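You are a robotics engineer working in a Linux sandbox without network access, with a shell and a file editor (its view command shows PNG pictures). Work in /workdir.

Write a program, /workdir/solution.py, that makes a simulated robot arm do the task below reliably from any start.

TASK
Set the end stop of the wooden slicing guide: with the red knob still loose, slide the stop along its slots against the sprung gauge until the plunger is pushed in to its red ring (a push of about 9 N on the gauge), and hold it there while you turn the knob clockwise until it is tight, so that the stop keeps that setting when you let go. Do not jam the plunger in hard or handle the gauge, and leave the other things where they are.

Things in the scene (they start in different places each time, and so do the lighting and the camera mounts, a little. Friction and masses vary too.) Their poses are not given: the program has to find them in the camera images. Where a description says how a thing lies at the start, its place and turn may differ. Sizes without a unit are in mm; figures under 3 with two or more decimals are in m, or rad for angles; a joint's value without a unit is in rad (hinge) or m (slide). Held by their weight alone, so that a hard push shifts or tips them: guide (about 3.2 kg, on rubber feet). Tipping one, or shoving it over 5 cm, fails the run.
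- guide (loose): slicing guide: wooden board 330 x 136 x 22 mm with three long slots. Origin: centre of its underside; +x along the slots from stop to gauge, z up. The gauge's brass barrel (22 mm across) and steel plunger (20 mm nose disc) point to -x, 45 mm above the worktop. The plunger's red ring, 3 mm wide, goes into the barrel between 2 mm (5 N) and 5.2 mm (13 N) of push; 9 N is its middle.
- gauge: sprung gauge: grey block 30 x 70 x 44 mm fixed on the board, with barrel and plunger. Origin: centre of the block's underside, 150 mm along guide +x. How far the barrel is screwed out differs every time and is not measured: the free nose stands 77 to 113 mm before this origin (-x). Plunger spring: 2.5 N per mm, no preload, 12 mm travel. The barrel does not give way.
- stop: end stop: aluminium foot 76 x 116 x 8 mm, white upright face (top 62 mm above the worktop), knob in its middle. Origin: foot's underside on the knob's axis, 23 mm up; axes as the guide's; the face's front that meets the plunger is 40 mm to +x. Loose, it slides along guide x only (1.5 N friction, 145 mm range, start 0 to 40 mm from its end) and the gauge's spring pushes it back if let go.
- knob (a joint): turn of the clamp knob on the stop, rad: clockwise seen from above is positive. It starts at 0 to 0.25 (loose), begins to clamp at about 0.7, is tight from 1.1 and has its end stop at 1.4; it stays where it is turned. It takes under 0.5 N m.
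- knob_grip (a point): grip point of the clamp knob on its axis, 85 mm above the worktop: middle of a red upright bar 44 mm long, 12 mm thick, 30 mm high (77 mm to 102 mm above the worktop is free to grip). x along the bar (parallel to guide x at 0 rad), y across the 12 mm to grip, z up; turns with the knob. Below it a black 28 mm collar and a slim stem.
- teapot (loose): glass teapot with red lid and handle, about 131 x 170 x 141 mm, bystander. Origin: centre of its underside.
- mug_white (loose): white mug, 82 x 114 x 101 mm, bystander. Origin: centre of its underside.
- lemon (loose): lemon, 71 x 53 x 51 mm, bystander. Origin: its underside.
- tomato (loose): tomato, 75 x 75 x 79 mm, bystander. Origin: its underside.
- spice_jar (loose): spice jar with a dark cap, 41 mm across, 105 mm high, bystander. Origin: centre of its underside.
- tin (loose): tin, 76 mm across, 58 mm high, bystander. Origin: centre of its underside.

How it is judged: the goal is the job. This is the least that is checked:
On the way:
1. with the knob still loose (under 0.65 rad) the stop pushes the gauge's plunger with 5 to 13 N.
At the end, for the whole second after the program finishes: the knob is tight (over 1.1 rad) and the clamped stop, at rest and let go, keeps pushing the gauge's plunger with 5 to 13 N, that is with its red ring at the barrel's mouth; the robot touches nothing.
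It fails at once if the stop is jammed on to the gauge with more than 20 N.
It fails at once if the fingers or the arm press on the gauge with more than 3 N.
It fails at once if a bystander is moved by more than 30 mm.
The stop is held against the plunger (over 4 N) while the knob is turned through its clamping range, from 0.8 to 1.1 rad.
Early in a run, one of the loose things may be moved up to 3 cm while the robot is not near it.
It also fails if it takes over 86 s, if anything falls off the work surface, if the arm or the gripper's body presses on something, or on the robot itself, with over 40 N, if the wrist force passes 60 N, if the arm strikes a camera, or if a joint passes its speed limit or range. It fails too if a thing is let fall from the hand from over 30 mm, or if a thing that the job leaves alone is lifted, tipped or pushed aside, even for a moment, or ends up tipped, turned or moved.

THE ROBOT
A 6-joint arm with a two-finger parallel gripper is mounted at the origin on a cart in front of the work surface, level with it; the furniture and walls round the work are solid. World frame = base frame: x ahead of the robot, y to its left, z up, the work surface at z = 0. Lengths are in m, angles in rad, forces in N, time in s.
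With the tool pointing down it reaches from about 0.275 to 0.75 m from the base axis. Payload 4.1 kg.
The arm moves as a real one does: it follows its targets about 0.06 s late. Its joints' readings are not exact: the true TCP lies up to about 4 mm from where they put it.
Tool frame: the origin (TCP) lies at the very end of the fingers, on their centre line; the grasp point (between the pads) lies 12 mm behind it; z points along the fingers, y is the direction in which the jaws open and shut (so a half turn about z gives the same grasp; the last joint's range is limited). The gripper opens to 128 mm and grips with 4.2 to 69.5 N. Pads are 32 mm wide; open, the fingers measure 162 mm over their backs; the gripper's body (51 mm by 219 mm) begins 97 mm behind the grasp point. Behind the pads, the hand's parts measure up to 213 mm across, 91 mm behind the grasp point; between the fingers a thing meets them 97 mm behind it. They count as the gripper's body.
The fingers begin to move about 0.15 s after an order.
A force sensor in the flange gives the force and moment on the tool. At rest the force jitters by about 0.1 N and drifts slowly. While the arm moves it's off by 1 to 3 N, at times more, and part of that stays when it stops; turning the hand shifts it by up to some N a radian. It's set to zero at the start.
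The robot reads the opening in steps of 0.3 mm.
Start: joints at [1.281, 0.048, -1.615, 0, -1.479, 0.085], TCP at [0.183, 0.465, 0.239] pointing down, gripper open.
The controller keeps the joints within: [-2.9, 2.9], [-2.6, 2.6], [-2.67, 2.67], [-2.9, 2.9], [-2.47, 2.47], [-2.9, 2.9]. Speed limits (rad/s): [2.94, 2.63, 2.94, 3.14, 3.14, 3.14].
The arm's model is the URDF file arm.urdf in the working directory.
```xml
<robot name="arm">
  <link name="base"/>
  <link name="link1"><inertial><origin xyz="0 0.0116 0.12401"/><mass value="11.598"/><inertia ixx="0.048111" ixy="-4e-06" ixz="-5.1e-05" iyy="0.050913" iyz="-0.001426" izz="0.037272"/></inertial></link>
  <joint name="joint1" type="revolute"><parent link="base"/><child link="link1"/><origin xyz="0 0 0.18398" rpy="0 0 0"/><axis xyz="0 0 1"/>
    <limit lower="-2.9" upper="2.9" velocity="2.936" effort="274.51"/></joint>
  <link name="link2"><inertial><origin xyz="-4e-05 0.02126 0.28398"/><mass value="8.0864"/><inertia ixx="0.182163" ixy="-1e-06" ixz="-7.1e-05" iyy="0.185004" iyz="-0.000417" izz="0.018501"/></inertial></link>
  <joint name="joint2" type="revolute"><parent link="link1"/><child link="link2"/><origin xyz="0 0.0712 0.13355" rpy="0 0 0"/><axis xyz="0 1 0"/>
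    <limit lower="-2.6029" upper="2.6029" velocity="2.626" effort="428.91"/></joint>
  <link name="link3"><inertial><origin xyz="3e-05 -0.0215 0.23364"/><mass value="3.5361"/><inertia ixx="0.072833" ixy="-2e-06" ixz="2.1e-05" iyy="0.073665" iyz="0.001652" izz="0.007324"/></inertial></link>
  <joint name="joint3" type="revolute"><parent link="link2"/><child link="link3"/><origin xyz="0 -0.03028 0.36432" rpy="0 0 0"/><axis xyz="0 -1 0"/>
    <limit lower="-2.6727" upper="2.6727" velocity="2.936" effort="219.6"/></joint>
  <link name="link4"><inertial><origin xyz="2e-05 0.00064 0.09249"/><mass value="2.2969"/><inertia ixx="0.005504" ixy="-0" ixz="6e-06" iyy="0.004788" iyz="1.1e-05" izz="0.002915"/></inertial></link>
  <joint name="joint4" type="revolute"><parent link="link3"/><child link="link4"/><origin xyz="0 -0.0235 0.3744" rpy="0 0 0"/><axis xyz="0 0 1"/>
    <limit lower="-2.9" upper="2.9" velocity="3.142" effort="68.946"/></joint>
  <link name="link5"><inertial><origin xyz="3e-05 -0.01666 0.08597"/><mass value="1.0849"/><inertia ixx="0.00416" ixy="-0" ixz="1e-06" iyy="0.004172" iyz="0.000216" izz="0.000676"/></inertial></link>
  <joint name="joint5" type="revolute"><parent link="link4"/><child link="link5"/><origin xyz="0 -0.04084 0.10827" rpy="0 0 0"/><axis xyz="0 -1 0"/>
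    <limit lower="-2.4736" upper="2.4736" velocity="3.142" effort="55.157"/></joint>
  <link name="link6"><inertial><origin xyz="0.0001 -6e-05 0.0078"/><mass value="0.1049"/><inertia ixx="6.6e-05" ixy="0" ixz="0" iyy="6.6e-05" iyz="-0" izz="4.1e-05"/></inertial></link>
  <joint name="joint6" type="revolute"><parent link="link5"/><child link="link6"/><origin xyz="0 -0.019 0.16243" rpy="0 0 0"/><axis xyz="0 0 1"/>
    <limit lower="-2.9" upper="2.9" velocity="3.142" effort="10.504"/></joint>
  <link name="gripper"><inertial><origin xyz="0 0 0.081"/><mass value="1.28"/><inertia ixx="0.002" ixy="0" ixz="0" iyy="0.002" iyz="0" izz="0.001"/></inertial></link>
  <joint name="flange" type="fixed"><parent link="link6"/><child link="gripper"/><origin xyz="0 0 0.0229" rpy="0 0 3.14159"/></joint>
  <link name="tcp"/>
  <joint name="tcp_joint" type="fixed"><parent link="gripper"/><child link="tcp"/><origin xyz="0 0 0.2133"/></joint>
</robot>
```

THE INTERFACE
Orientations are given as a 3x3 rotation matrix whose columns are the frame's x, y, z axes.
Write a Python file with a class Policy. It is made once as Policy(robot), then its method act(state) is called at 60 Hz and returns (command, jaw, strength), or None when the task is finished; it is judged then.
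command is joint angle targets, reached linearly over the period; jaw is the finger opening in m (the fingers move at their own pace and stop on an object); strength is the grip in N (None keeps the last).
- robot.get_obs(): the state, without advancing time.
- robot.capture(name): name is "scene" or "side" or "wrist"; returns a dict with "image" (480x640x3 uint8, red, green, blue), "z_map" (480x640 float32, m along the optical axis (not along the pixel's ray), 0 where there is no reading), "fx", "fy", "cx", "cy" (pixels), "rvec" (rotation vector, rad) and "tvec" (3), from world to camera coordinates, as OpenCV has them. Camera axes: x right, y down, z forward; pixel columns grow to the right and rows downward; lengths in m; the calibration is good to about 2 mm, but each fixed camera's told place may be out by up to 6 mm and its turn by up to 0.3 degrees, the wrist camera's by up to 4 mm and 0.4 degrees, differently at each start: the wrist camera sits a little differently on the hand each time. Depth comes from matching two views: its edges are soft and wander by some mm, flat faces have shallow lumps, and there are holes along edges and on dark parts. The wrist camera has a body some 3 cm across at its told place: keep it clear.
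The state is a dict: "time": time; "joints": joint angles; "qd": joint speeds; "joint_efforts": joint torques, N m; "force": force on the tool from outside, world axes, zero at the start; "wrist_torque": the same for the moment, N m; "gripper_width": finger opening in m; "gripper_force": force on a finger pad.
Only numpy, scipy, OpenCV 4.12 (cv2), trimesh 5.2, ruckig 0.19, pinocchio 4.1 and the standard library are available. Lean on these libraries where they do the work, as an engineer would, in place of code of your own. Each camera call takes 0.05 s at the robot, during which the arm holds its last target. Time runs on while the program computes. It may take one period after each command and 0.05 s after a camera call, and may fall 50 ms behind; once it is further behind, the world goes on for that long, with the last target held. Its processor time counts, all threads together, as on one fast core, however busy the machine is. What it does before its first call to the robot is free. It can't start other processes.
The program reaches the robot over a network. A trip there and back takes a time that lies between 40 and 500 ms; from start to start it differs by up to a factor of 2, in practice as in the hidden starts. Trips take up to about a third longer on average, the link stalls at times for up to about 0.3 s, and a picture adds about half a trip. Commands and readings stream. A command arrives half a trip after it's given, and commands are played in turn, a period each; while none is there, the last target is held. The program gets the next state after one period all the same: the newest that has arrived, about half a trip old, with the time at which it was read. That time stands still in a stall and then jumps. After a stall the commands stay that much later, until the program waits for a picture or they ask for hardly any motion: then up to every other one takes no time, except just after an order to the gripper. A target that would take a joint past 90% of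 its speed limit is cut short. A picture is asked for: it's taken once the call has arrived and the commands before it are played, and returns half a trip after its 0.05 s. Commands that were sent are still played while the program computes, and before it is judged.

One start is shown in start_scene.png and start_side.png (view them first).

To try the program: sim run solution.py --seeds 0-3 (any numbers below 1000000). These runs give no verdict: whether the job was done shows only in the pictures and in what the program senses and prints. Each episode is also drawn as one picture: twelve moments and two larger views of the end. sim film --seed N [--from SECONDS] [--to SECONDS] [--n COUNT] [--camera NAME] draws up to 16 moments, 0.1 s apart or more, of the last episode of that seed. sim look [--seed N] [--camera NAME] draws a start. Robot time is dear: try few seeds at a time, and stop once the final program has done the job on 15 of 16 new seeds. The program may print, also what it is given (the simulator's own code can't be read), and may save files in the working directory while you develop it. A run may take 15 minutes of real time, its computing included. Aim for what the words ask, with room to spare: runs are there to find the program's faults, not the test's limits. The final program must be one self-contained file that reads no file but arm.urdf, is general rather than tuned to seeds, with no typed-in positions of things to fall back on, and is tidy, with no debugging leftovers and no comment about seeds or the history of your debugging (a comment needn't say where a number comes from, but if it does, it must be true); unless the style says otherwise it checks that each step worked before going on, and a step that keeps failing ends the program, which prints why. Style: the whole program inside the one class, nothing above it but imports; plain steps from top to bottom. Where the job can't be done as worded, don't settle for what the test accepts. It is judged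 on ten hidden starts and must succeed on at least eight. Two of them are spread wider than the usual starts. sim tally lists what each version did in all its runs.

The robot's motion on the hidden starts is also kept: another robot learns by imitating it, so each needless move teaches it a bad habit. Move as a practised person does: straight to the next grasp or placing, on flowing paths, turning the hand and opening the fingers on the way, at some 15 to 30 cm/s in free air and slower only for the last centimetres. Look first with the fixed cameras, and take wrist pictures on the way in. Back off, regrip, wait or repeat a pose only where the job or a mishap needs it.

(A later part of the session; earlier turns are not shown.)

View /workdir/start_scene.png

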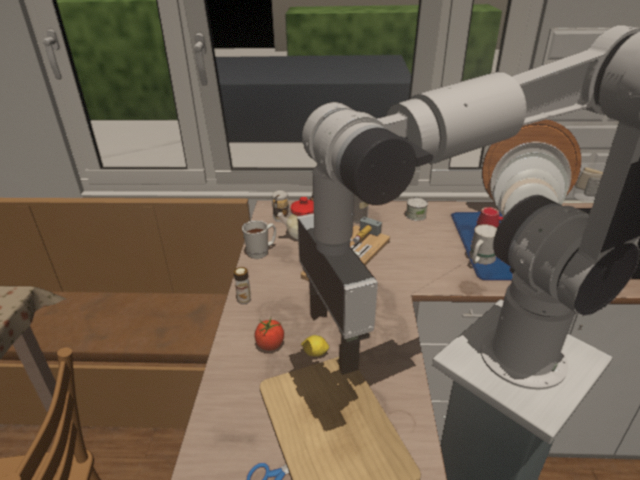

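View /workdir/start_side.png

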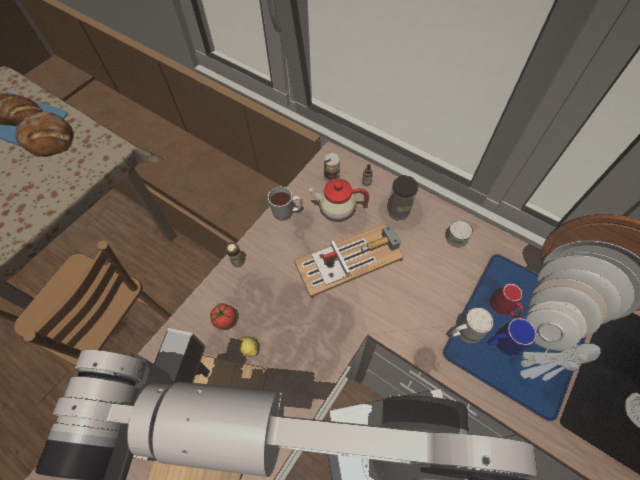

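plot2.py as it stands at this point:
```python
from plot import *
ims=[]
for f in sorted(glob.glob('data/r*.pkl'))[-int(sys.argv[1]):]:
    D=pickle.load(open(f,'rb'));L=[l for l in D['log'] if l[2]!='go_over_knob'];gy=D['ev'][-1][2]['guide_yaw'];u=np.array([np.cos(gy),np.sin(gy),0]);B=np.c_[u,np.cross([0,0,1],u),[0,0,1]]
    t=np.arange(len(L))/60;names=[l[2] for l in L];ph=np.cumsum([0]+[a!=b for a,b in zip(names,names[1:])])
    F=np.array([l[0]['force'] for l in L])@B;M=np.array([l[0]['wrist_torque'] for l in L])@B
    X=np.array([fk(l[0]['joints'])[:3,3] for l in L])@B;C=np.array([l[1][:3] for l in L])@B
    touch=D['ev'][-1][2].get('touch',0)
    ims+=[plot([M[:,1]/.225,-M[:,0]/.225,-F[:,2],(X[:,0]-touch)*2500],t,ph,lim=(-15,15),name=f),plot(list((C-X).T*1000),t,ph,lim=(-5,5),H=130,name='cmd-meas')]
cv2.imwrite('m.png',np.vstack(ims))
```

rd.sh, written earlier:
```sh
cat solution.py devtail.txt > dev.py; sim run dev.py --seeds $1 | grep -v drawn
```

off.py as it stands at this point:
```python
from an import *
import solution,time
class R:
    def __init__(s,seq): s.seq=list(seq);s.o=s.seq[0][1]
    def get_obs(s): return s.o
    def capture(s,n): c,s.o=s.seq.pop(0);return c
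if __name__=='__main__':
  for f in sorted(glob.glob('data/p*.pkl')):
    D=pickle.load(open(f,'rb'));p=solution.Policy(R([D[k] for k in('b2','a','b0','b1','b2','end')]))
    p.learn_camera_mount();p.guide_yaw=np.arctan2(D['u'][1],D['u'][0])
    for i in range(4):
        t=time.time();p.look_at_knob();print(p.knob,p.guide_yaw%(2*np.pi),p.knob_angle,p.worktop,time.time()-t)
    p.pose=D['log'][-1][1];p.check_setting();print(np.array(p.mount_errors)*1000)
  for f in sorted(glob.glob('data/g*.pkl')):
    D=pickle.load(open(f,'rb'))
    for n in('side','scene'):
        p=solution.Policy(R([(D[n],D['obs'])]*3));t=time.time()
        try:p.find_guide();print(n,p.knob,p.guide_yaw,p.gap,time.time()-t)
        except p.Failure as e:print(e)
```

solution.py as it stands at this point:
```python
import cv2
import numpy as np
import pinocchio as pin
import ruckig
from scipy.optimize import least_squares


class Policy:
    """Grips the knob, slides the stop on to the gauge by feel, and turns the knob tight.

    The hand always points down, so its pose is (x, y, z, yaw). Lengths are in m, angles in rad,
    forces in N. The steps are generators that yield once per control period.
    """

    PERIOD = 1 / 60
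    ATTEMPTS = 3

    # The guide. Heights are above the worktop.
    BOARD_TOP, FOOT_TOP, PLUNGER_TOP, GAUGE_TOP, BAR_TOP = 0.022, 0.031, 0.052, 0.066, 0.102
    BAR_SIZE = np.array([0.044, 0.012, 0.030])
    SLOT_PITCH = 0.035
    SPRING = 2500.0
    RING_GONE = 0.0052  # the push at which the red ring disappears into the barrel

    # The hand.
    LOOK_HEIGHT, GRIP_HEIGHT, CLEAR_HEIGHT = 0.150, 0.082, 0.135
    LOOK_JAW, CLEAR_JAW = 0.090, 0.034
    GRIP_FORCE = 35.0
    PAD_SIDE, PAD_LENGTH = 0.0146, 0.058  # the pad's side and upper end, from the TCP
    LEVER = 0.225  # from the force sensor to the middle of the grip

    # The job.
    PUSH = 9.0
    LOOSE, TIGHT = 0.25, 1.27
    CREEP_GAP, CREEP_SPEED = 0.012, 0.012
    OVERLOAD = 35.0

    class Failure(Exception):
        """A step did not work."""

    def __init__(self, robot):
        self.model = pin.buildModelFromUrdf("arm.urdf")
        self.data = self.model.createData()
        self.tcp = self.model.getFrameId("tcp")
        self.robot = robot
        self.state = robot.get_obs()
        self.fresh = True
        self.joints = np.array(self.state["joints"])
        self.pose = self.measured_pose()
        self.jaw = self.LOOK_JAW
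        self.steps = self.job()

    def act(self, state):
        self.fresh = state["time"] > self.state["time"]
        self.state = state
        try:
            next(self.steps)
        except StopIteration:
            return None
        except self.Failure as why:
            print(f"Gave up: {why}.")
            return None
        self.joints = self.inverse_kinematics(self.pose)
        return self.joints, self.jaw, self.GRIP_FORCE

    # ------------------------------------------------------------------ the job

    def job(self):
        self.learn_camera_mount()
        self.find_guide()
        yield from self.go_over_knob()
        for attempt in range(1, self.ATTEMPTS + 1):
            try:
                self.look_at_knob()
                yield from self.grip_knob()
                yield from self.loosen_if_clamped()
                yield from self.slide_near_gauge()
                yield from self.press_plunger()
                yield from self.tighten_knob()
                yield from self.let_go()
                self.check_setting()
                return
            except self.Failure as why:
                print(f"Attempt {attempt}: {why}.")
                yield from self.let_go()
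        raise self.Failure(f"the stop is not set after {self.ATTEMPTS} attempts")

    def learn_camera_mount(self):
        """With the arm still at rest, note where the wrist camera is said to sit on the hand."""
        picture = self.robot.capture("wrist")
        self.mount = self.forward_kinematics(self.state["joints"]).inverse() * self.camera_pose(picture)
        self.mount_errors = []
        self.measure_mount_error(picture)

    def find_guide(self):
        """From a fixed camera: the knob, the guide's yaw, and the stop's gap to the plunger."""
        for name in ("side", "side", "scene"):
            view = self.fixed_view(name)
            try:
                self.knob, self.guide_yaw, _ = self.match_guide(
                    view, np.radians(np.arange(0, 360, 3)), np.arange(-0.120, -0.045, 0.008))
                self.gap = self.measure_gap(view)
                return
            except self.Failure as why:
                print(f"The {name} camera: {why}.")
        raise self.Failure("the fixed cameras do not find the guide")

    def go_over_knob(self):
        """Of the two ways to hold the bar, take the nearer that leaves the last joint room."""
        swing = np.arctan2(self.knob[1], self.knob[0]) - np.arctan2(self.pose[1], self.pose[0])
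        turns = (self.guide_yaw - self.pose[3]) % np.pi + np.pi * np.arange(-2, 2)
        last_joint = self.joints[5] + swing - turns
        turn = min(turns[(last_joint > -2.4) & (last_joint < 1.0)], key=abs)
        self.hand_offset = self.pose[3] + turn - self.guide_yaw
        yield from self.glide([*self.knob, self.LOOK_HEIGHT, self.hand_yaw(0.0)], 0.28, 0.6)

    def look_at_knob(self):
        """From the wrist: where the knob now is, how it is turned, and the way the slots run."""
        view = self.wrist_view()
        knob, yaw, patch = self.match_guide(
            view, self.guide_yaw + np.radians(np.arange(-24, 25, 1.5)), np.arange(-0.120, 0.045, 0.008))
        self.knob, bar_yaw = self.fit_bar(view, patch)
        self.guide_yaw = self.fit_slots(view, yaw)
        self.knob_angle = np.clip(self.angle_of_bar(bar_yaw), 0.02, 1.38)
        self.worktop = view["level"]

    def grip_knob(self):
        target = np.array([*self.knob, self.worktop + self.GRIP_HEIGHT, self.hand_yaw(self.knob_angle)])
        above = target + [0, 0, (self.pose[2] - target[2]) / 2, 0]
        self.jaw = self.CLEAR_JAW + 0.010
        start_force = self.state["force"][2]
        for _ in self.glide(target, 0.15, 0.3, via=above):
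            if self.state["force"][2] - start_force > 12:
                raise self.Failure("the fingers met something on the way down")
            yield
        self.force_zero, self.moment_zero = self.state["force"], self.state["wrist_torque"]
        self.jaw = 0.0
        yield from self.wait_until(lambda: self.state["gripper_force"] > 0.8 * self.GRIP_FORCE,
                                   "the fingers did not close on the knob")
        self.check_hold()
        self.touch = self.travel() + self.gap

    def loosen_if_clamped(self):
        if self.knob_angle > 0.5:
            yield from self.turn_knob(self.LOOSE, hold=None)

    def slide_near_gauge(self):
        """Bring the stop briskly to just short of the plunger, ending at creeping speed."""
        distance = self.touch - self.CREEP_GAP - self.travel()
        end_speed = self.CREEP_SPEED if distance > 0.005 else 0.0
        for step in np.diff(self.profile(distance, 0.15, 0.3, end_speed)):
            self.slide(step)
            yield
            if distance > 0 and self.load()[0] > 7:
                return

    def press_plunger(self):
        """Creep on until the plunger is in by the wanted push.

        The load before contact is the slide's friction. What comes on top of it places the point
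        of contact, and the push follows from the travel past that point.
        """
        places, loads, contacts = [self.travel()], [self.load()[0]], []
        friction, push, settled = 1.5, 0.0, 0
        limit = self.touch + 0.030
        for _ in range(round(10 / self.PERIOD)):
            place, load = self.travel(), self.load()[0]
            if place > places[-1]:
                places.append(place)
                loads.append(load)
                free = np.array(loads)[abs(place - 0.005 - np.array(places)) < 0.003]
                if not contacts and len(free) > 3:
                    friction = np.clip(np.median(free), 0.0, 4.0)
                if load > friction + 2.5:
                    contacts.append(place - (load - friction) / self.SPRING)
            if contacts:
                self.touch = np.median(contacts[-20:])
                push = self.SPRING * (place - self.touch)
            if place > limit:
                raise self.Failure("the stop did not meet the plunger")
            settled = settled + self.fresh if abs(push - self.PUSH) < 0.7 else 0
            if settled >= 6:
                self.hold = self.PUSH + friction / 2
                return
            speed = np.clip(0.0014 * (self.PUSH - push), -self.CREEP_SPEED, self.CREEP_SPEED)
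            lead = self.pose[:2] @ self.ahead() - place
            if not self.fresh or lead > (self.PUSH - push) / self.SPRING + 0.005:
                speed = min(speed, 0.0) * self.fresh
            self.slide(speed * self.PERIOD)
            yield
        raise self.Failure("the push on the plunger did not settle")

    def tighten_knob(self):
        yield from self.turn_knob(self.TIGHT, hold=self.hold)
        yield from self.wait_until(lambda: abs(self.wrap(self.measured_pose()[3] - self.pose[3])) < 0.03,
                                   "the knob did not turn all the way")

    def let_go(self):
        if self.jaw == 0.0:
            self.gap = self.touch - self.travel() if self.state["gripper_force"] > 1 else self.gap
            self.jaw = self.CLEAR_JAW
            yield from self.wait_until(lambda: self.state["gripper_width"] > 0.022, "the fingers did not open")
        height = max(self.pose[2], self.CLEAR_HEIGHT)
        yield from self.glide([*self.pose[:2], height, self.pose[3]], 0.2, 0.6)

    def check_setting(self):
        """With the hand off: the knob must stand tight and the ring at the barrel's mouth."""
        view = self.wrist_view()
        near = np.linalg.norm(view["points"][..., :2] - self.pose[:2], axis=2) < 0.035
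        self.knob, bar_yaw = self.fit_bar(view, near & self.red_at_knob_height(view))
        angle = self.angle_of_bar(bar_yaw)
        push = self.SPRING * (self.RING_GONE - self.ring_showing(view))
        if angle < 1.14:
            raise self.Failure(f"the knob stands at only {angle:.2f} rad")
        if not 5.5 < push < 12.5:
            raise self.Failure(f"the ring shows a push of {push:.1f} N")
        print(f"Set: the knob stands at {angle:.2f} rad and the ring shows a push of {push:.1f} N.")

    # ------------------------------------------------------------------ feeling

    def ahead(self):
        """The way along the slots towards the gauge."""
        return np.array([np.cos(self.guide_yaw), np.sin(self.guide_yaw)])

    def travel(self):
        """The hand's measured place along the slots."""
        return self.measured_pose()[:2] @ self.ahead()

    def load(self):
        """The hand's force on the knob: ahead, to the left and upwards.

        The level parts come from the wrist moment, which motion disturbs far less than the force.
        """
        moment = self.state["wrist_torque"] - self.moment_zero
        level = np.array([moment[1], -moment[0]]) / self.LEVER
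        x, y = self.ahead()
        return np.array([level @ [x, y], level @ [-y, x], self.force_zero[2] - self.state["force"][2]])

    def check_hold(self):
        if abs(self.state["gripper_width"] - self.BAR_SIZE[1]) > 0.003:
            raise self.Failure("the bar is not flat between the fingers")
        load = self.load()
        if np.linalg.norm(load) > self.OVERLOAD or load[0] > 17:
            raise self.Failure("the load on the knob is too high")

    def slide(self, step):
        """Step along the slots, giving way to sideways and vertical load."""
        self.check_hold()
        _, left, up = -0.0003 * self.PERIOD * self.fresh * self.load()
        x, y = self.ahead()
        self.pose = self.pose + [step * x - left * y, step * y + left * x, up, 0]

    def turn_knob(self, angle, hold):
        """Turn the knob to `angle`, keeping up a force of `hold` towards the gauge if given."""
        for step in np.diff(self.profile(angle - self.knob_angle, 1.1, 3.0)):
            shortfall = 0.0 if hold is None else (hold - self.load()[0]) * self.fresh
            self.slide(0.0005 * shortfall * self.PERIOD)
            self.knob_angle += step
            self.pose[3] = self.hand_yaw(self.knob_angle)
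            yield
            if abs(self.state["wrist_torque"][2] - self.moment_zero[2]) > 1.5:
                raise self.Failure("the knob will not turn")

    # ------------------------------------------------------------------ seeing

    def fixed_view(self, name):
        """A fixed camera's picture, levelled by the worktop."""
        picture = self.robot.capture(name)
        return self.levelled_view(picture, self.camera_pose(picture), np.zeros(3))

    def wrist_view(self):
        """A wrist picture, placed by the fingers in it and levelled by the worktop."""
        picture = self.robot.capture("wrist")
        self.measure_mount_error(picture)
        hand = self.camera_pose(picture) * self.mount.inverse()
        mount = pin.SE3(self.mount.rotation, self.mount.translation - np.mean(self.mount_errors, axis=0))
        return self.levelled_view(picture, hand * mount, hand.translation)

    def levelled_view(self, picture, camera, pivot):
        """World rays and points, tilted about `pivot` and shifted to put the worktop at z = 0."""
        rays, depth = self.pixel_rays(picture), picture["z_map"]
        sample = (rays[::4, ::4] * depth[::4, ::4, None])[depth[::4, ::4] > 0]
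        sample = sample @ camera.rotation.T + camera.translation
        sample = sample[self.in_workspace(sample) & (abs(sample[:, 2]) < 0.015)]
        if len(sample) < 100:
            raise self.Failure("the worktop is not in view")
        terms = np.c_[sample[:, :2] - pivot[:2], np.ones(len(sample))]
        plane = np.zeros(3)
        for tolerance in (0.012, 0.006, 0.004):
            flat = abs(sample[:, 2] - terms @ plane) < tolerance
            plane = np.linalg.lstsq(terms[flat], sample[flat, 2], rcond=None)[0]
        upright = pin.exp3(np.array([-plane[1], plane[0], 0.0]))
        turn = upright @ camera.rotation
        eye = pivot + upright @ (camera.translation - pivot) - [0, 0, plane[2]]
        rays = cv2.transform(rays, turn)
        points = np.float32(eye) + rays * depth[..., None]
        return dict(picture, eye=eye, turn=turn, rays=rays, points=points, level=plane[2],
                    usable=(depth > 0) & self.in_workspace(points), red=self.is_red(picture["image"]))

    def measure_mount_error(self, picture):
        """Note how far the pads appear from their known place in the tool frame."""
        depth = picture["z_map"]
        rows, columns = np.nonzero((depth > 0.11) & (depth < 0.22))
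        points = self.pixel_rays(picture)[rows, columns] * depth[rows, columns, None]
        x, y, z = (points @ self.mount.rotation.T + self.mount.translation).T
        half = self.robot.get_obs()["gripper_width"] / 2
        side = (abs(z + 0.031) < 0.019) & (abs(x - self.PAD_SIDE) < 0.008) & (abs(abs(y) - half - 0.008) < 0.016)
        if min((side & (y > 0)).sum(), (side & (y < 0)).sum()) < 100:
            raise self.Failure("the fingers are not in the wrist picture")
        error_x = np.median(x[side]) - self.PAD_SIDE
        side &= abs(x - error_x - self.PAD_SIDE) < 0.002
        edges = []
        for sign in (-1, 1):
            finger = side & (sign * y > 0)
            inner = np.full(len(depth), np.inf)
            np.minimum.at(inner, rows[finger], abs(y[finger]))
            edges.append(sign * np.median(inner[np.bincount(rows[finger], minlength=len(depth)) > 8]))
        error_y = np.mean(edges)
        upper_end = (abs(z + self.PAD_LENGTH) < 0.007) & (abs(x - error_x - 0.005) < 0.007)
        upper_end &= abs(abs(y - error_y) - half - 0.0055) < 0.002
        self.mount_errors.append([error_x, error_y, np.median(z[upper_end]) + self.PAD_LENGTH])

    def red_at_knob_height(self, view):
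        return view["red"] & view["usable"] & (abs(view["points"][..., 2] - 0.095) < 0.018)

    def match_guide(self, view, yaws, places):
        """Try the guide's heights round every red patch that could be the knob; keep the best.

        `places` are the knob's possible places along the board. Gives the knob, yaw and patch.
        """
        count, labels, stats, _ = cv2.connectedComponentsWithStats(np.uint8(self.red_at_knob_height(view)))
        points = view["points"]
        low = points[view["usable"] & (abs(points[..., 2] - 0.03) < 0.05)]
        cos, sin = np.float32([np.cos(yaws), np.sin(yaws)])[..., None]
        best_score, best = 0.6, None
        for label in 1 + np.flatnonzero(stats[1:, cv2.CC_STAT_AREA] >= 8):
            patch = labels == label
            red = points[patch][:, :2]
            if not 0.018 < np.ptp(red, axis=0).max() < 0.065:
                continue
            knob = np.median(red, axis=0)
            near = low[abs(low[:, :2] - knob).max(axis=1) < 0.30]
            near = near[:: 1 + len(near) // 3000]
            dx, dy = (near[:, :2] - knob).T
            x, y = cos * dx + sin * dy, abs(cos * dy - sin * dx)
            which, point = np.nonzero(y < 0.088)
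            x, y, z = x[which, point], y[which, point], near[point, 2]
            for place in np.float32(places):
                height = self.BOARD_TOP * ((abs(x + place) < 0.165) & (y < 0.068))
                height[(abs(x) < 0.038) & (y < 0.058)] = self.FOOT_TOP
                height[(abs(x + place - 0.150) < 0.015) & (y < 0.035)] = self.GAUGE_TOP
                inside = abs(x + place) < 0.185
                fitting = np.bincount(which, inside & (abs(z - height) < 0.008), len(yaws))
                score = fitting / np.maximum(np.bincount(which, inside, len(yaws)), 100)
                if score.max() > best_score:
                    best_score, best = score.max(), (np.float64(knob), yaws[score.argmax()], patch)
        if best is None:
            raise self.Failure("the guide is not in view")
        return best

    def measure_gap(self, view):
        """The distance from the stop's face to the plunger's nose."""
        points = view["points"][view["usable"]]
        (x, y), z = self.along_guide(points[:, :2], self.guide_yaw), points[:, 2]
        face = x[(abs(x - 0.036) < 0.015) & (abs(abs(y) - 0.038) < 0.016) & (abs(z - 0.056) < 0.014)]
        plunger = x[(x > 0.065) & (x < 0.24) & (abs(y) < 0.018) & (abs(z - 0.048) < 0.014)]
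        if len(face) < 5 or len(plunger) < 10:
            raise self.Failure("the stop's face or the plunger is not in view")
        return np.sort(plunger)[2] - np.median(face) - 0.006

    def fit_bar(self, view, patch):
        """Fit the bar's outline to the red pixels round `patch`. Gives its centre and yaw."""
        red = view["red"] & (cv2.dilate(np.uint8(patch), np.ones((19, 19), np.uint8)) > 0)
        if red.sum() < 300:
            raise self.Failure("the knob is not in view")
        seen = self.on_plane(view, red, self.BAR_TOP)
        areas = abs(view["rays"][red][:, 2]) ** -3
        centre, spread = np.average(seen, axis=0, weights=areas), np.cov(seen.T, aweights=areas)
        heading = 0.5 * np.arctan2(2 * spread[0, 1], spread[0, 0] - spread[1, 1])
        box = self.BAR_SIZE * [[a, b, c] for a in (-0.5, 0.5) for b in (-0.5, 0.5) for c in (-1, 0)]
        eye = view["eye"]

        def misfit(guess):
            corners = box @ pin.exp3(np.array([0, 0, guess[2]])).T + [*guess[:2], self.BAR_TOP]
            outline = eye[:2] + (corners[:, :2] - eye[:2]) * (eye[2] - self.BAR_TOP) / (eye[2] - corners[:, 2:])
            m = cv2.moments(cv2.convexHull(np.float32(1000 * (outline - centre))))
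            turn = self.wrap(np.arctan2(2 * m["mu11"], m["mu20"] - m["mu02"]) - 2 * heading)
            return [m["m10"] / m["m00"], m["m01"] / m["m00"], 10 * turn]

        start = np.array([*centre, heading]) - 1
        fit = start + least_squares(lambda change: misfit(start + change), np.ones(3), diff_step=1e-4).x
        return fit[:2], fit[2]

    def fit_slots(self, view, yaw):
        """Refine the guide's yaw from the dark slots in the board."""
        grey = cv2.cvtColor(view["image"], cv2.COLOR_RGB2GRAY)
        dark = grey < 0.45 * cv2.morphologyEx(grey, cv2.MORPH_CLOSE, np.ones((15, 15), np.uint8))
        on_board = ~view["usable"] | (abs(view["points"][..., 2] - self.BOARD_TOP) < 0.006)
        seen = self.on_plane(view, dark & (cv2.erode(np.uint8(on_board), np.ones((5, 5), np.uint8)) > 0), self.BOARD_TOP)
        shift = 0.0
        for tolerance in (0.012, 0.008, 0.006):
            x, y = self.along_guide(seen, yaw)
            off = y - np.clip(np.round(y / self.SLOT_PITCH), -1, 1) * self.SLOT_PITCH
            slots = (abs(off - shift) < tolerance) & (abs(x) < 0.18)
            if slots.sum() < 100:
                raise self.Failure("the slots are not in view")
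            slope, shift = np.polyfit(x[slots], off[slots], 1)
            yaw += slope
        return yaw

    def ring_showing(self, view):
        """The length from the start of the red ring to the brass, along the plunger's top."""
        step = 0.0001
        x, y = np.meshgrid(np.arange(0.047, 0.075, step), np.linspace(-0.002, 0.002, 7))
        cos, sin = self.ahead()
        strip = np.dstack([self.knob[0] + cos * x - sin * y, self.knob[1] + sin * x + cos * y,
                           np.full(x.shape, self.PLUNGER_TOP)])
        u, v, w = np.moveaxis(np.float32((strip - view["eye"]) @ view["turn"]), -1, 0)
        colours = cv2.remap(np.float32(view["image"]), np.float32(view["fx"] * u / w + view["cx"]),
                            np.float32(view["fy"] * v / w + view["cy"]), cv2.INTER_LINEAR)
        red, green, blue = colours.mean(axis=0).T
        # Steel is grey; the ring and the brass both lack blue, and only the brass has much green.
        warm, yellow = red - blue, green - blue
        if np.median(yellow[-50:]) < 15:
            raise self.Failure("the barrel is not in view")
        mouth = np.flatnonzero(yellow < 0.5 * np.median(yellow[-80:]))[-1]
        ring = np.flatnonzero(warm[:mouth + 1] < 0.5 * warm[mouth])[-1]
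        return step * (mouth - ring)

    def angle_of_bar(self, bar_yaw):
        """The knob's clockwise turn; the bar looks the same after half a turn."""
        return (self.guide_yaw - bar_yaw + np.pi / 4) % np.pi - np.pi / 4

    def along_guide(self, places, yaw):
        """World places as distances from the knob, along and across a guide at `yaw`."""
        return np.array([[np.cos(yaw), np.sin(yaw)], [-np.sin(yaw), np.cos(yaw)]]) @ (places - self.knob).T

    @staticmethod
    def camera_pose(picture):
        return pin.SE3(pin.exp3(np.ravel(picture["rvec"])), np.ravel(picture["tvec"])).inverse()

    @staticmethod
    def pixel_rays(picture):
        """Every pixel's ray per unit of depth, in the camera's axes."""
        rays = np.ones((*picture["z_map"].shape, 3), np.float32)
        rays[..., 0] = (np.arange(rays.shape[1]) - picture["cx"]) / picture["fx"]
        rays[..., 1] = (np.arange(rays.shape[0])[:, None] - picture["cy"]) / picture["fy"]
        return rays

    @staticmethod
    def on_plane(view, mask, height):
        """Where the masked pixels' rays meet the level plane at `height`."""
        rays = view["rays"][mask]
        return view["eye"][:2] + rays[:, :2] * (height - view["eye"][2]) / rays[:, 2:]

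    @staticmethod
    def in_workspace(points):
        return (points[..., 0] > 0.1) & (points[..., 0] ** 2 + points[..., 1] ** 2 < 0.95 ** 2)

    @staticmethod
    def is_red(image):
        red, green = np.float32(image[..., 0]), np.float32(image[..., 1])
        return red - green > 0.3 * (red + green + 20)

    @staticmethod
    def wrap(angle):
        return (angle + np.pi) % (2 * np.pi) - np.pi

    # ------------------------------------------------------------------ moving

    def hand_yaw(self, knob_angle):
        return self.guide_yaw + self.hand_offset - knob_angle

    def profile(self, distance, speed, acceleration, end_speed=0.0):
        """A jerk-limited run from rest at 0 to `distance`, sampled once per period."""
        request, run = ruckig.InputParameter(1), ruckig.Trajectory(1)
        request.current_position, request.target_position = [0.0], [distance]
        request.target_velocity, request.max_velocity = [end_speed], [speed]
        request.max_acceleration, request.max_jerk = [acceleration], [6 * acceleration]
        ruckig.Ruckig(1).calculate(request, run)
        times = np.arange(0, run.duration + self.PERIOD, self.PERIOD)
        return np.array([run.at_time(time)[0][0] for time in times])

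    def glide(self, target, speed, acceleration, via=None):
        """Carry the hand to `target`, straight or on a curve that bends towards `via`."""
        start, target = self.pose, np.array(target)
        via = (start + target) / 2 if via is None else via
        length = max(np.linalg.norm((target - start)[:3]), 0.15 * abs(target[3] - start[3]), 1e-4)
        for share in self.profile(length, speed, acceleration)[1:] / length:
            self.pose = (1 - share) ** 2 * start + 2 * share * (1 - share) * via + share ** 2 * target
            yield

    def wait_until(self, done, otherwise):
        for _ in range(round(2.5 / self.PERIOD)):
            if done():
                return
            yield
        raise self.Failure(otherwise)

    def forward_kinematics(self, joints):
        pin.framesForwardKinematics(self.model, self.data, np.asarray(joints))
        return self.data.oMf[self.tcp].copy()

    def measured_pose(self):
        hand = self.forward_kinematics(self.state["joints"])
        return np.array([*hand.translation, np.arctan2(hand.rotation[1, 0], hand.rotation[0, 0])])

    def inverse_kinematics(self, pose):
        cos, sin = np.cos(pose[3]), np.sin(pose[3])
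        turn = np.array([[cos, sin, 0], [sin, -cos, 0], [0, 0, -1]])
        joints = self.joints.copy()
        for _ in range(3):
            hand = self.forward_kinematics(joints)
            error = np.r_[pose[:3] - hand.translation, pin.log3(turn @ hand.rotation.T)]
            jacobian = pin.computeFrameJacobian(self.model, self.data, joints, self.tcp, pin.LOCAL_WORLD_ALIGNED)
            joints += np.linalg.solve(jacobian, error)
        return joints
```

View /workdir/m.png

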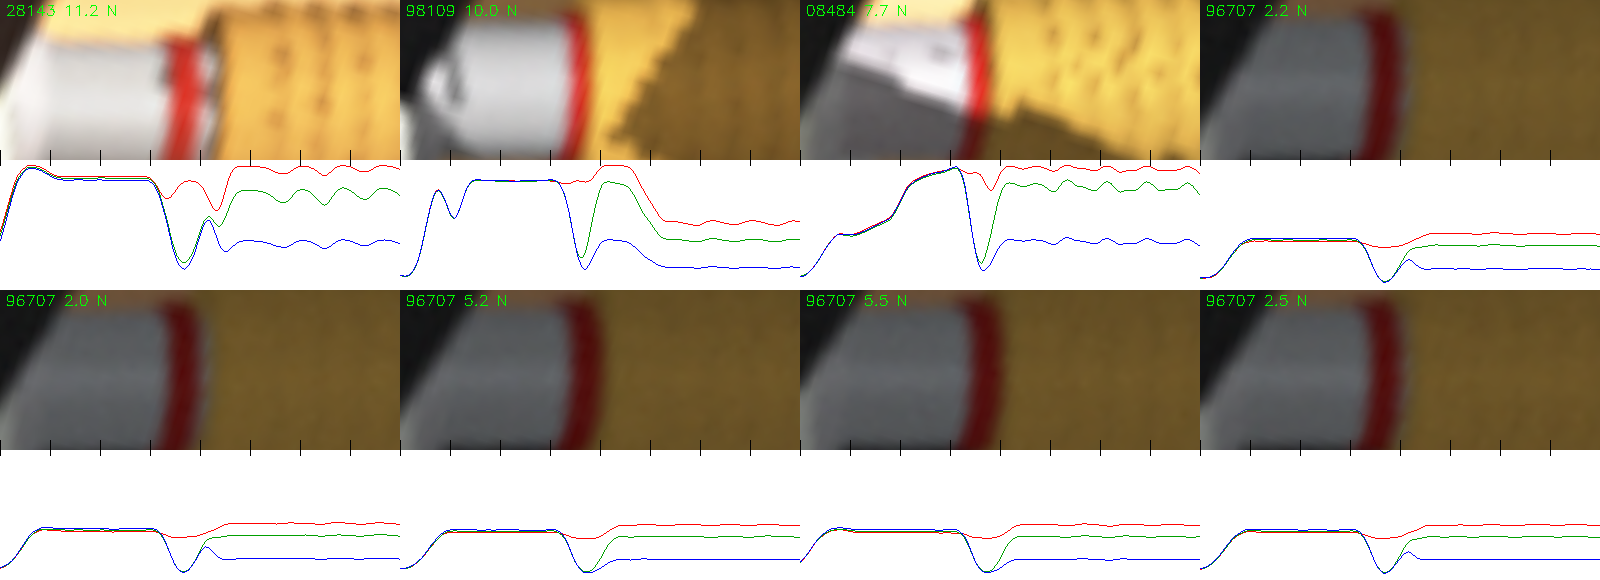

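```bash
cd /workdir; python - <<'E'
import re
s=open('solution.py').read()
def sub(name,new):
    global s
    m=re.search(r'    def %s\(.*?(?=\n    (def |@|# ---))'%name,s,re.S); assert m,name
    s=s[:m.start()]+new.lstrip('\n')+s[m.end():]
sub('job','''
    def job(self):
        self.learn_camera_mount()
        self.find_guide()
        yield from self.go_over_knob()
        for attempt in range(1, self.ATTEMPTS + 1):
            try:
                yield from self.go_astride_knob()
                yield from self.grip_knob()
                yield from self.loosen_if_clamped()
                yield from self.slide_near_gauge()
                yield from self.press_plunger()
                yield from self.tighten_knob()
                yield from self.let_go(self.CLEAR_JAW)
                self.check_setting()
                return
            except self.Failure as why:
                print(f"Attempt {attempt}: {why}.")
                yield from self.let_go(self.LOOK_JAW)
        raise self.Failure(f"the stop is not set after {self.ATTEMPTS} attempts")
''')
sub('learn_camera_mount','''
    def learn_camera_mount(self):
        """With the arm still at rest, note where the wrist camera is said to sit on the hand."""
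        picture = self.robot.capture("wrist")
        self.mount = self.forward_kinematics(self.state["joints"]).inverse() * self.camera_pose(picture)
        self.mount_errors = []
        self.measure_mount_error(picture)
''')
sub('find_guide','''
    def find_guide(self):
        """From the side camera: the knob, the guide's yaw, and the stop's gap to the plunger."""
        for _ in range(self.ATTEMPTS):
            try:
                view = self.side_view()
                self.knob, self.guide_yaw, _ = self.match_guide(
                    view, np.radians(np.arange(0, 360, 3)), np.arange(-0.120, -0.045, 0.008))
                self.gap = self.measure_gap(view)
                return
            except self.Failure as why:
                print(f"Side camera: {why}.")
        raise self.Failure("the side camera does not find the guide")
''')
sub('look_at_knob','''
    def go_astride_knob(self):
        """Come down round the bar with the fingers wide, and look again in case it has moved."""
        self.grasp = self.look_at_knob()
        for _ in range(self.ATTEMPTS):
            above = self.grasp + [0, 0, (self.pose[2] - self.grasp[2]) / 2, 0]
            start_force = self.state["force"][2]
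            for _ in self.glide(self.grasp, 0.15, 0.35, via=above):
                if self.state["force"][2] - start_force > 12:
                    raise self.Failure("the fingers met something on the way down")
                yield
            self.grasp = self.look_at_knob()
            if np.linalg.norm(self.grasp[:2] - self.pose[:2]) < 0.004:
                return
        raise self.Failure("the knob does not come between the fingers")
''')
sub('grip_knob','''
    def grip_knob(self):
        """Close the fingers, taking out what little misalignment is left as they travel."""
        at_rest = self.robot.get_obs()
        self.force_zero, self.moment_zero = at_rest["force"], at_rest["wrist_torque"]
        self.touch = self.grasp[:2] @ self.ahead() + self.gap
        self.jaw = 0.0
        yield from self.glide(self.grasp, 0.05, 0.35)
        yield from self.wait_until(lambda: self.state["gripper_force"] > 0.8 * self.GRIP_FORCE,
                                   "the fingers did not close on the knob")
        self.check_hold()
''')
sub('slide_near_gauge','''
    def slide_near_gauge(self):
        """Bring the stop briskly to just short of the plunger, ending at creeping speed."""
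        distance = self.touch - self.CREEP_GAP - self.travel()
        self.forget_contact()
        if distance < 0:
            for step in np.diff(self.profile(distance, 0.05, 0.3)):
                self.slide(step)
                yield
            yield from self.wait_until(lambda: self.travel() < self.touch - self.CREEP_GAP + 0.003,
                                       "the stop does not slide back")
            return
        for step in np.diff(self.profile(distance, 0.15, 0.3, self.CREEP_SPEED)):
            if self.felt_push() > 0:
                return
            self.slide(step)
            yield
''')
sub('press_plunger','''
    def press_plunger(self):
        """Creep on until the plunger is in by the wanted push."""
        limit, settled = self.touch + 0.030, 0
        for _ in range(round(10 / self.PERIOD)):
            shortfall = self.PUSH - self.felt_push()
            if self.travel() > limit:
                raise self.Failure("the stop did not meet the plunger")
            settled = settled + self.fresh if abs(shortfall) < 0.6 else 0
            if settled >= 6:
                return
            speed = 0.0012 * (shortfall + np.sign(shortfall)) * (abs(shortfall) > 0.4)
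            # While the readings are late, do not run on ahead of what has been felt.
            lead = self.pose[:2] @ self.ahead() - self.travel()
            if not self.fresh or (speed > 0 and lead > shortfall / self.SPRING + 0.005):
                speed = 0.0
            self.slide(np.clip(speed, -self.CREEP_SPEED, self.CREEP_SPEED) * self.PERIOD)
            yield
        raise self.Failure("the push on the plunger did not settle")
''')
sub('tighten_knob','''
    def tighten_knob(self):
        """Turn with a little less than the sliding load, so that friction keeps the stop still."""
        yield from self.turn_knob(self.TIGHT, hold=self.friction + self.PUSH - 1.0)
        yield from self.wait_until(lambda: abs(self.wrap(self.measured_pose()[3] - self.pose[3])) < 0.03,
                                   "the knob did not turn all the way")
''')
sub('let_go','''
    def let_go(self, opening):
        if self.jaw == 0.0:
            self.gap = self.touch - self.travel()
        self.jaw = opening
        yield from self.wait_until(lambda: self.state["gripper_width"] > 0.022, "the fingers did not open")
        yield from self.glide([*self.pose[:2], max(self.pose[2], self.CLEAR_HEIGHT), self.pose[3]], 0.2, 0.6)
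        yield from self.wait_until(lambda: abs(self.state["gripper_width"] - opening) < 0.002,
                                   "the fingers did not open")
''')
s=s.replace('''    def check_hold(self):''','''    def forget_contact(self):
        self.places, self.loads, self.contacts = [], [], []
        self.friction = None

    def felt_push(self):
        """The stop's push on the plunger, or 0 before they meet.

        The load just before contact is the slide's friction. What comes on top of it places the
        point of contact, and the push follows from the travel past that point.
        """
        place, load = self.travel(), self.load()[0]
        if not self.places or place > self.places[-1] + 0.0001:
            self.places.append(place)
            self.loads.append(load)
            free = np.array(self.loads)[abs(place - 0.005 - np.array(self.places)) < 0.003]
            if not self.contacts and len(free) > 0 and place > self.places[0] + 0.004:
                self.friction = np.median(free)
            if self.friction is not None and load > self.friction + 2.5:
                self.contacts.append(place - (load - self.friction) / self.SPRING)
                self.touch = np.median(self.contacts[-12:])
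            else:
                self.contacts.clear()
        return self.SPRING * (place - self.touch) if self.contacts else 0.0

    def check_hold(self):''')
sub('fixed_view','''
    def look_at_knob(self):
        """From the wrist: the knob's place and turn and the way the slots run. Gives the grasp."""
        view = self.wrist_view()
        _, yaw, patch = self.match_guide(
            view, self.guide_yaw + np.radians(np.arange(-18, 19, 1.5)), np.arange(-0.120, 0.045, 0.008))
        self.knob, bar_yaw = self.fit_bar(view, patch)
        self.guide_yaw = self.fit_slots(view, yaw)
        self.knob_angle = np.clip(self.angle_of_bar(bar_yaw), 0.02, 1.38)
        return np.array([*self.knob, view["level"] + self.GRIP_HEIGHT, self.hand_yaw(self.knob_angle)])

    def side_view(self):
        """The side camera's picture, levelled by the worktop."""
        picture = self.robot.capture("side")
        return self.levelled_view(picture, self.camera_pose(picture), np.zeros(3))
''')
s=s.replace('np.mean(self.mount_errors, axis=0)','np.median(self.mount_errors, axis=0)')
sub('fit_bar','''
    def fit_bar(self, view, patch):
        """Fit the bar's outline to the red pixels round `patch`. Gives its centre and yaw.

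        Both are cut off at the row where the gripper's body begins to hide the view.
        """
        body = (view["z_map"] > 0) & (view["z_map"] < 0.12)
        last_row = np.argmax(body.mean(axis=1) > 0.6) - 6
        window = np.float32([[0, 0], [640, 0], [640, last_row - 0.5], [0, last_row - 0.5]])
        red = view["red"] & (cv2.dilate(np.uint8(patch), np.ones((19, 19), np.uint8)) > 0)
        red[last_row:] = False
        if red.sum() < 300:
            raise self.Failure("the knob is not in view")
        seen = cv2.moments(np.uint8(red), binaryImage=True)
        box = self.BAR_SIZE * [[a, b, c] for a in (-0.5, 0.5) for b in (-0.5, 0.5) for c in (-1, 0)]

        def misfit(guess):
            corners = box @ pin.exp3(np.array([0, 0, guess[2]])).T + [*guess[:2], self.BAR_TOP]
            area, outline = cv2.intersectConvexConvex(cv2.convexHull(self.to_pixels(view, corners)), window)
            if area <= 0:
                raise self.Failure("the knob is not in view")
            shapes = cv2.moments(outline), seen
            centres = [np.array([m["m10"], m["m01"]]) / m["m00"] for m in shapes]
            headings = [np.arctan2(2 * m["mu11"], m["mu20"] - m["mu02"]) for m in shapes]
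            return [*(centres[0] - centres[1]), 10 * self.wrap(headings[0] - headings[1])]

        top = self.on_plane(view, red, self.BAR_TOP)
        length = np.linalg.eigh(np.cov(top.T))[1][:, 1]
        start = np.array([*top.mean(axis=0), np.arctan2(length[1], length[0])]) - 1
        fit = start + least_squares(lambda change: misfit(start + change), np.ones(3),
                                    diff_step=1e-4, x_scale=[0.002, 0.002, 0.1]).x
        return fit[:2], fit[2]
''')
sub('ring_showing','''
    def ring_showing(self, view):
        """The length from the start of the red ring to the brass, along the plunger's top."""
        step = 0.0001
        x, y = np.meshgrid(np.arange(0.050, 0.070, step), np.linspace(-0.002, 0.002, 7))
        cos, sin = self.ahead()
        strip = np.dstack([self.knob[0] + cos * x - sin * y, self.knob[1] + sin * x + cos * y,
                           np.full(x.shape, self.PLUNGER_TOP)])
        colours = cv2.remap(np.float32(view["image"]), self.to_pixels(view, strip), None, cv2.INTER_LINEAR)
        red, green, blue = colours.mean(axis=0).T
        # As shares of red, shadows do not matter: the ring lacks green, and brass lacks only blue.
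        pink, yellow = 1 - green / (red + 1), (green - blue) / (red + 1)
        brass = yellow > 0.5 * np.median(yellow[-50:])
        if np.median(yellow[-50:]) < 0.2 or brass.all():
            raise self.Failure("the barrel's mouth is not in view")
        mouth = np.flatnonzero(~brass)[-1]
        if pink[:mouth + 1].max() < 0.3:
            return 0.0
        return step * (mouth - np.argmax(pink > 0.5 * pink[:mouth + 1].max()))
''')
s=s.replace('''    @staticmethod
    def on_plane(''','''    @staticmethod
    def to_pixels(view, points):
        local = (points - view["eye"]) @ view["turn"]
        return np.float32(local[..., :2] / local[..., 2:] * [view["fx"], view["fy"]] + [view["cx"], view["cy"]])

    @staticmethod
    def on_plane(''')
s=s.replace('''        self.mount_errors.append([error_x, error_y, np.median(z[upper_end]) + self.PAD_LENGTH])''','''        if upper_end.any():
            self.mount_errors.append([error_x, error_y, np.median(z[upper_end]) + self.PAD_LENGTH])''')
open('solution.py','w').write(s)
t=open('devtail.txt').read().replace("'hold',","'friction',").replace("(2*(d['hold']-s.PUSH))","d['friction']")
t=t.replace("'grip_knob', 'slide","'go_astride_knob', 'slide").replace("            except KeyError","                print('late move %.1f mm %.3f rad' % (1000*np.linalg.norm(c['knob']-b['knob']), c['guide_yaw']-b['guide_yaw']), 'looks', len(s.D['pics']))\n            except KeyError")
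open('devtail.txt','w').write(t)
o=open('off.py').read().replace('p.worktop,','').replace("('side','scene')","('side',)");open('off.py','w').write(o)
E
OMP_NUM_THREADS=1 OPENBLAS_NUM_THREADS=1 python off.py | grep -v '^ \?\[[\[ -][0-9 ].*\]$'; python ring.py 4
```

View /workdir/m.png

```text
Traceback (most recent call last):
  File "/workdir/off.py", line 12, in <module>
    t=time.time();p.look_at_knob();print(p.knob,p.guide_yaw%(2*np.pi),p.knob_angle,time.time()-t)
                  ~~~~~~~~~~~~~~^^
  File "/workdir/solution.py", line 290, in look_at_knob
    return np.array([*self.knob, view["level"] + self.GRIP_HEIGHT, self.hand_yaw(self.knob_angle)])
                                                                   ~~~~~~~~~~~~~^^^^^^^^^^^^^^^^^
  File "/workdir/solution.py", line 513, in hand_yaw
    return self.guide_yaw + self.hand_offset - knob_angle
                            ^^^^^^^^^^^^^^^^
AttributeError: 'Policy' object has no attribute 'hand_offset'
```

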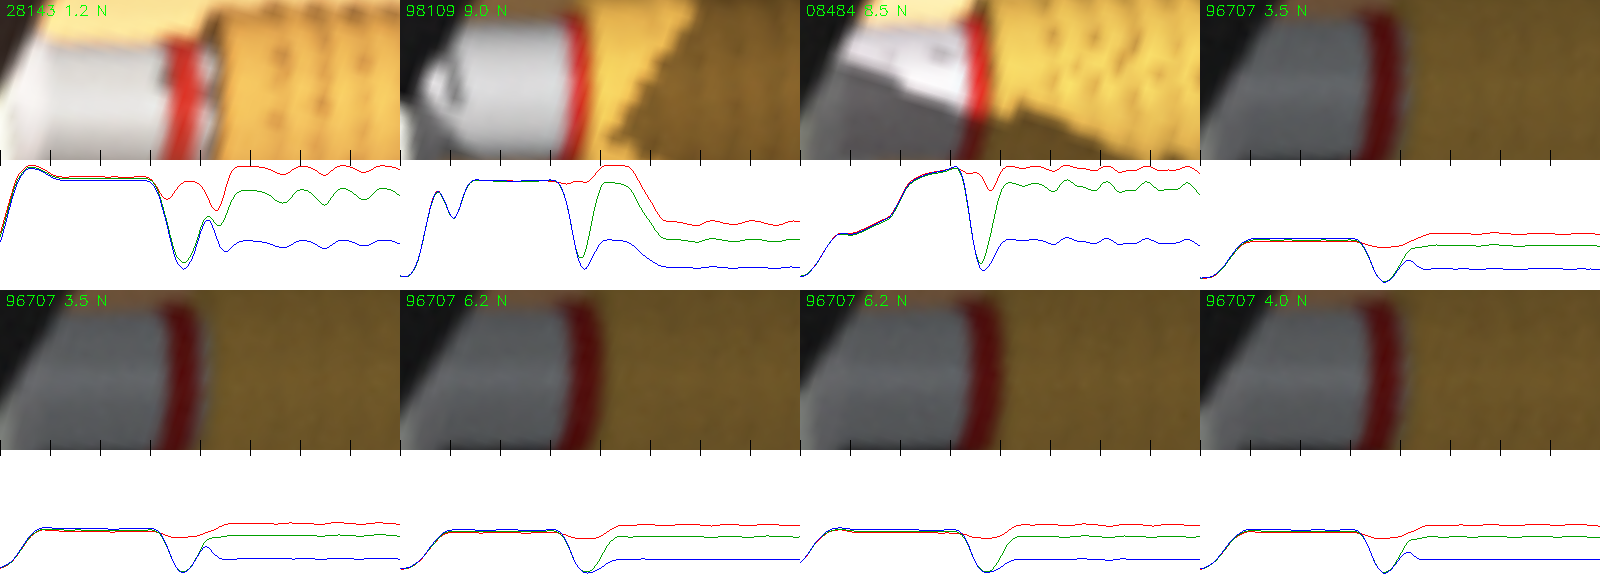

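```bash
cd /workdir; sed -i 's/if not 5.5 < push < 12.5/if not 6.3 < push < 12.0/' solution.py; sed -i 's/p.learn_camera_mount();/p.learn_camera_mount();p.hand_offset=0;/' off.py;  OMP_NUM_THREADS=1 OPENBLAS_NUM_THREADS=1 python off.py | grep -v '^ \?\[[\[ -][0-9 ].*\]$'; bash rd.sh 0-1;  bash rd.sh 4-5; python plot2.py 4
```

View /workdir/m.png

```text
[0.6118 0.2797] 4.915258916070373 0.052881874630126724 0.12887907028198242
[0.6127 0.2804] 4.919001969381731 0.07449735351492137 0.1309521198272705
[0.6118 0.2799] 4.91764086893222 0.050793131328303875 0.11909127235412598
[0.6119 0.2794] 4.916090853881637 0.05946120957500156 0.10814738273620605
Set: the knob stands at 1.28 rad and the ring shows a push of 8.5 N.
[[-2.1648  0.6117  0.9367]
[0.5362 0.1661] 4.299580441158163 0.2115294851007974 0.12175345420837402
[0.5374 0.1656] 4.303792850195976 0.22763804086424866 0.12011265754699707
[0.5366 0.1664] 4.304911435103961 0.20561921426334218 0.12879633903503418
[0.5366 0.166 ] 4.304449482929172 0.2207225773206769 0.15499114990234375
Set: the knob stands at 1.28 rad and the ring shows a push of 7.2 N.
side [0.5946 0.1101] 4.5553093477052 0.06303558374187887 0.22036528587341309
side [0.6005 0.2753] 4.9218284906240095 0.12369638225501495 0.15091156959533691
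side [0.5194 0.1695] 4.293509959906051 0.0891703629589706 0.228806734085083
side [0.3856 0.1857] 5.497787143782138 0.10302828629847485 0.24086308479309082
seed 0: ran (13.34 s, 0.23 s of it while the program computed)
  peaks (forces smoothed over 0.04 s; joint_speed as a share of its limit): {'wrist_N': 10.16, 'joint_speed': 0.35}
  printed:
    Set: the knob stands at 1.28 rad and the ring shows a push of 9.2 N.
    data/r1799218594732466911.pkl knob [0.594 0.111] yaw 4.56 moved 7.0 mm -0.034 rad angle 0.15 gap 59.9 err -2.6 fric 2.1
    late move 17.6 mm 0.003 rad looks 6
seed 1: ran (12.49 s, 0.13 s of it while the program computed)
  peaks (forces smoothed over 0.04 s; joint_speed as a share of its limit): {'wrist_N': 10.15, 'joint_speed': 0.49}
  printed:
    Set: the knob stands at 1.27 rad and the ring shows a push of 8.7 N.
    data/r1799218590093023196.pkl knob [0.386 0.187] yaw 5.50 moved 6.1 mm -0.025 rad angle 0.21 gap 99.9 err -0.0 fric 1.9
    late move 24.8 mm -0.003 rad looks 6
2 run
seed 4: ran (12.48 s, 0.07 s of it while the program computed)
  peaks (forces smoothed over 0.04 s; joint_speed as a share of its limit): {'wrist_N': 11.29, 'joint_speed': 0.5}
  printed:
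    Set: the knob stands at 1.26 rad and the ring shows a push of 7.7 N.
    data/r1799218664373719884.pkl knob [0.369 0.2  ] yaw 5.45 moved 0.9 mm -0.014 rad angle 0.13 gap 106.1 err 0.8 fric 2.0
    late move 19.9 mm 0.010 rad looks 6
seed 5: ran (14.02 s, 0.16 s of it while the program computed)
  peaks (forces smoothed over 0.04 s; joint_speed as a share of its limit): {'wrist_N': 12.08, 'joint_speed': 0.35}
  printed:
    Set: the knob stands at 1.28 rad and the ring shows a push of 9.2 N.
    data/r1799218667271508384.pkl knob [0.638 0.051] yaw 4.35 moved 0.5 mm -0.002 rad angle 0.12 gap 112.2 err 0.5 fric 2.2
    late move 28.8 mm 0.006 rad looks 6
2 run
```

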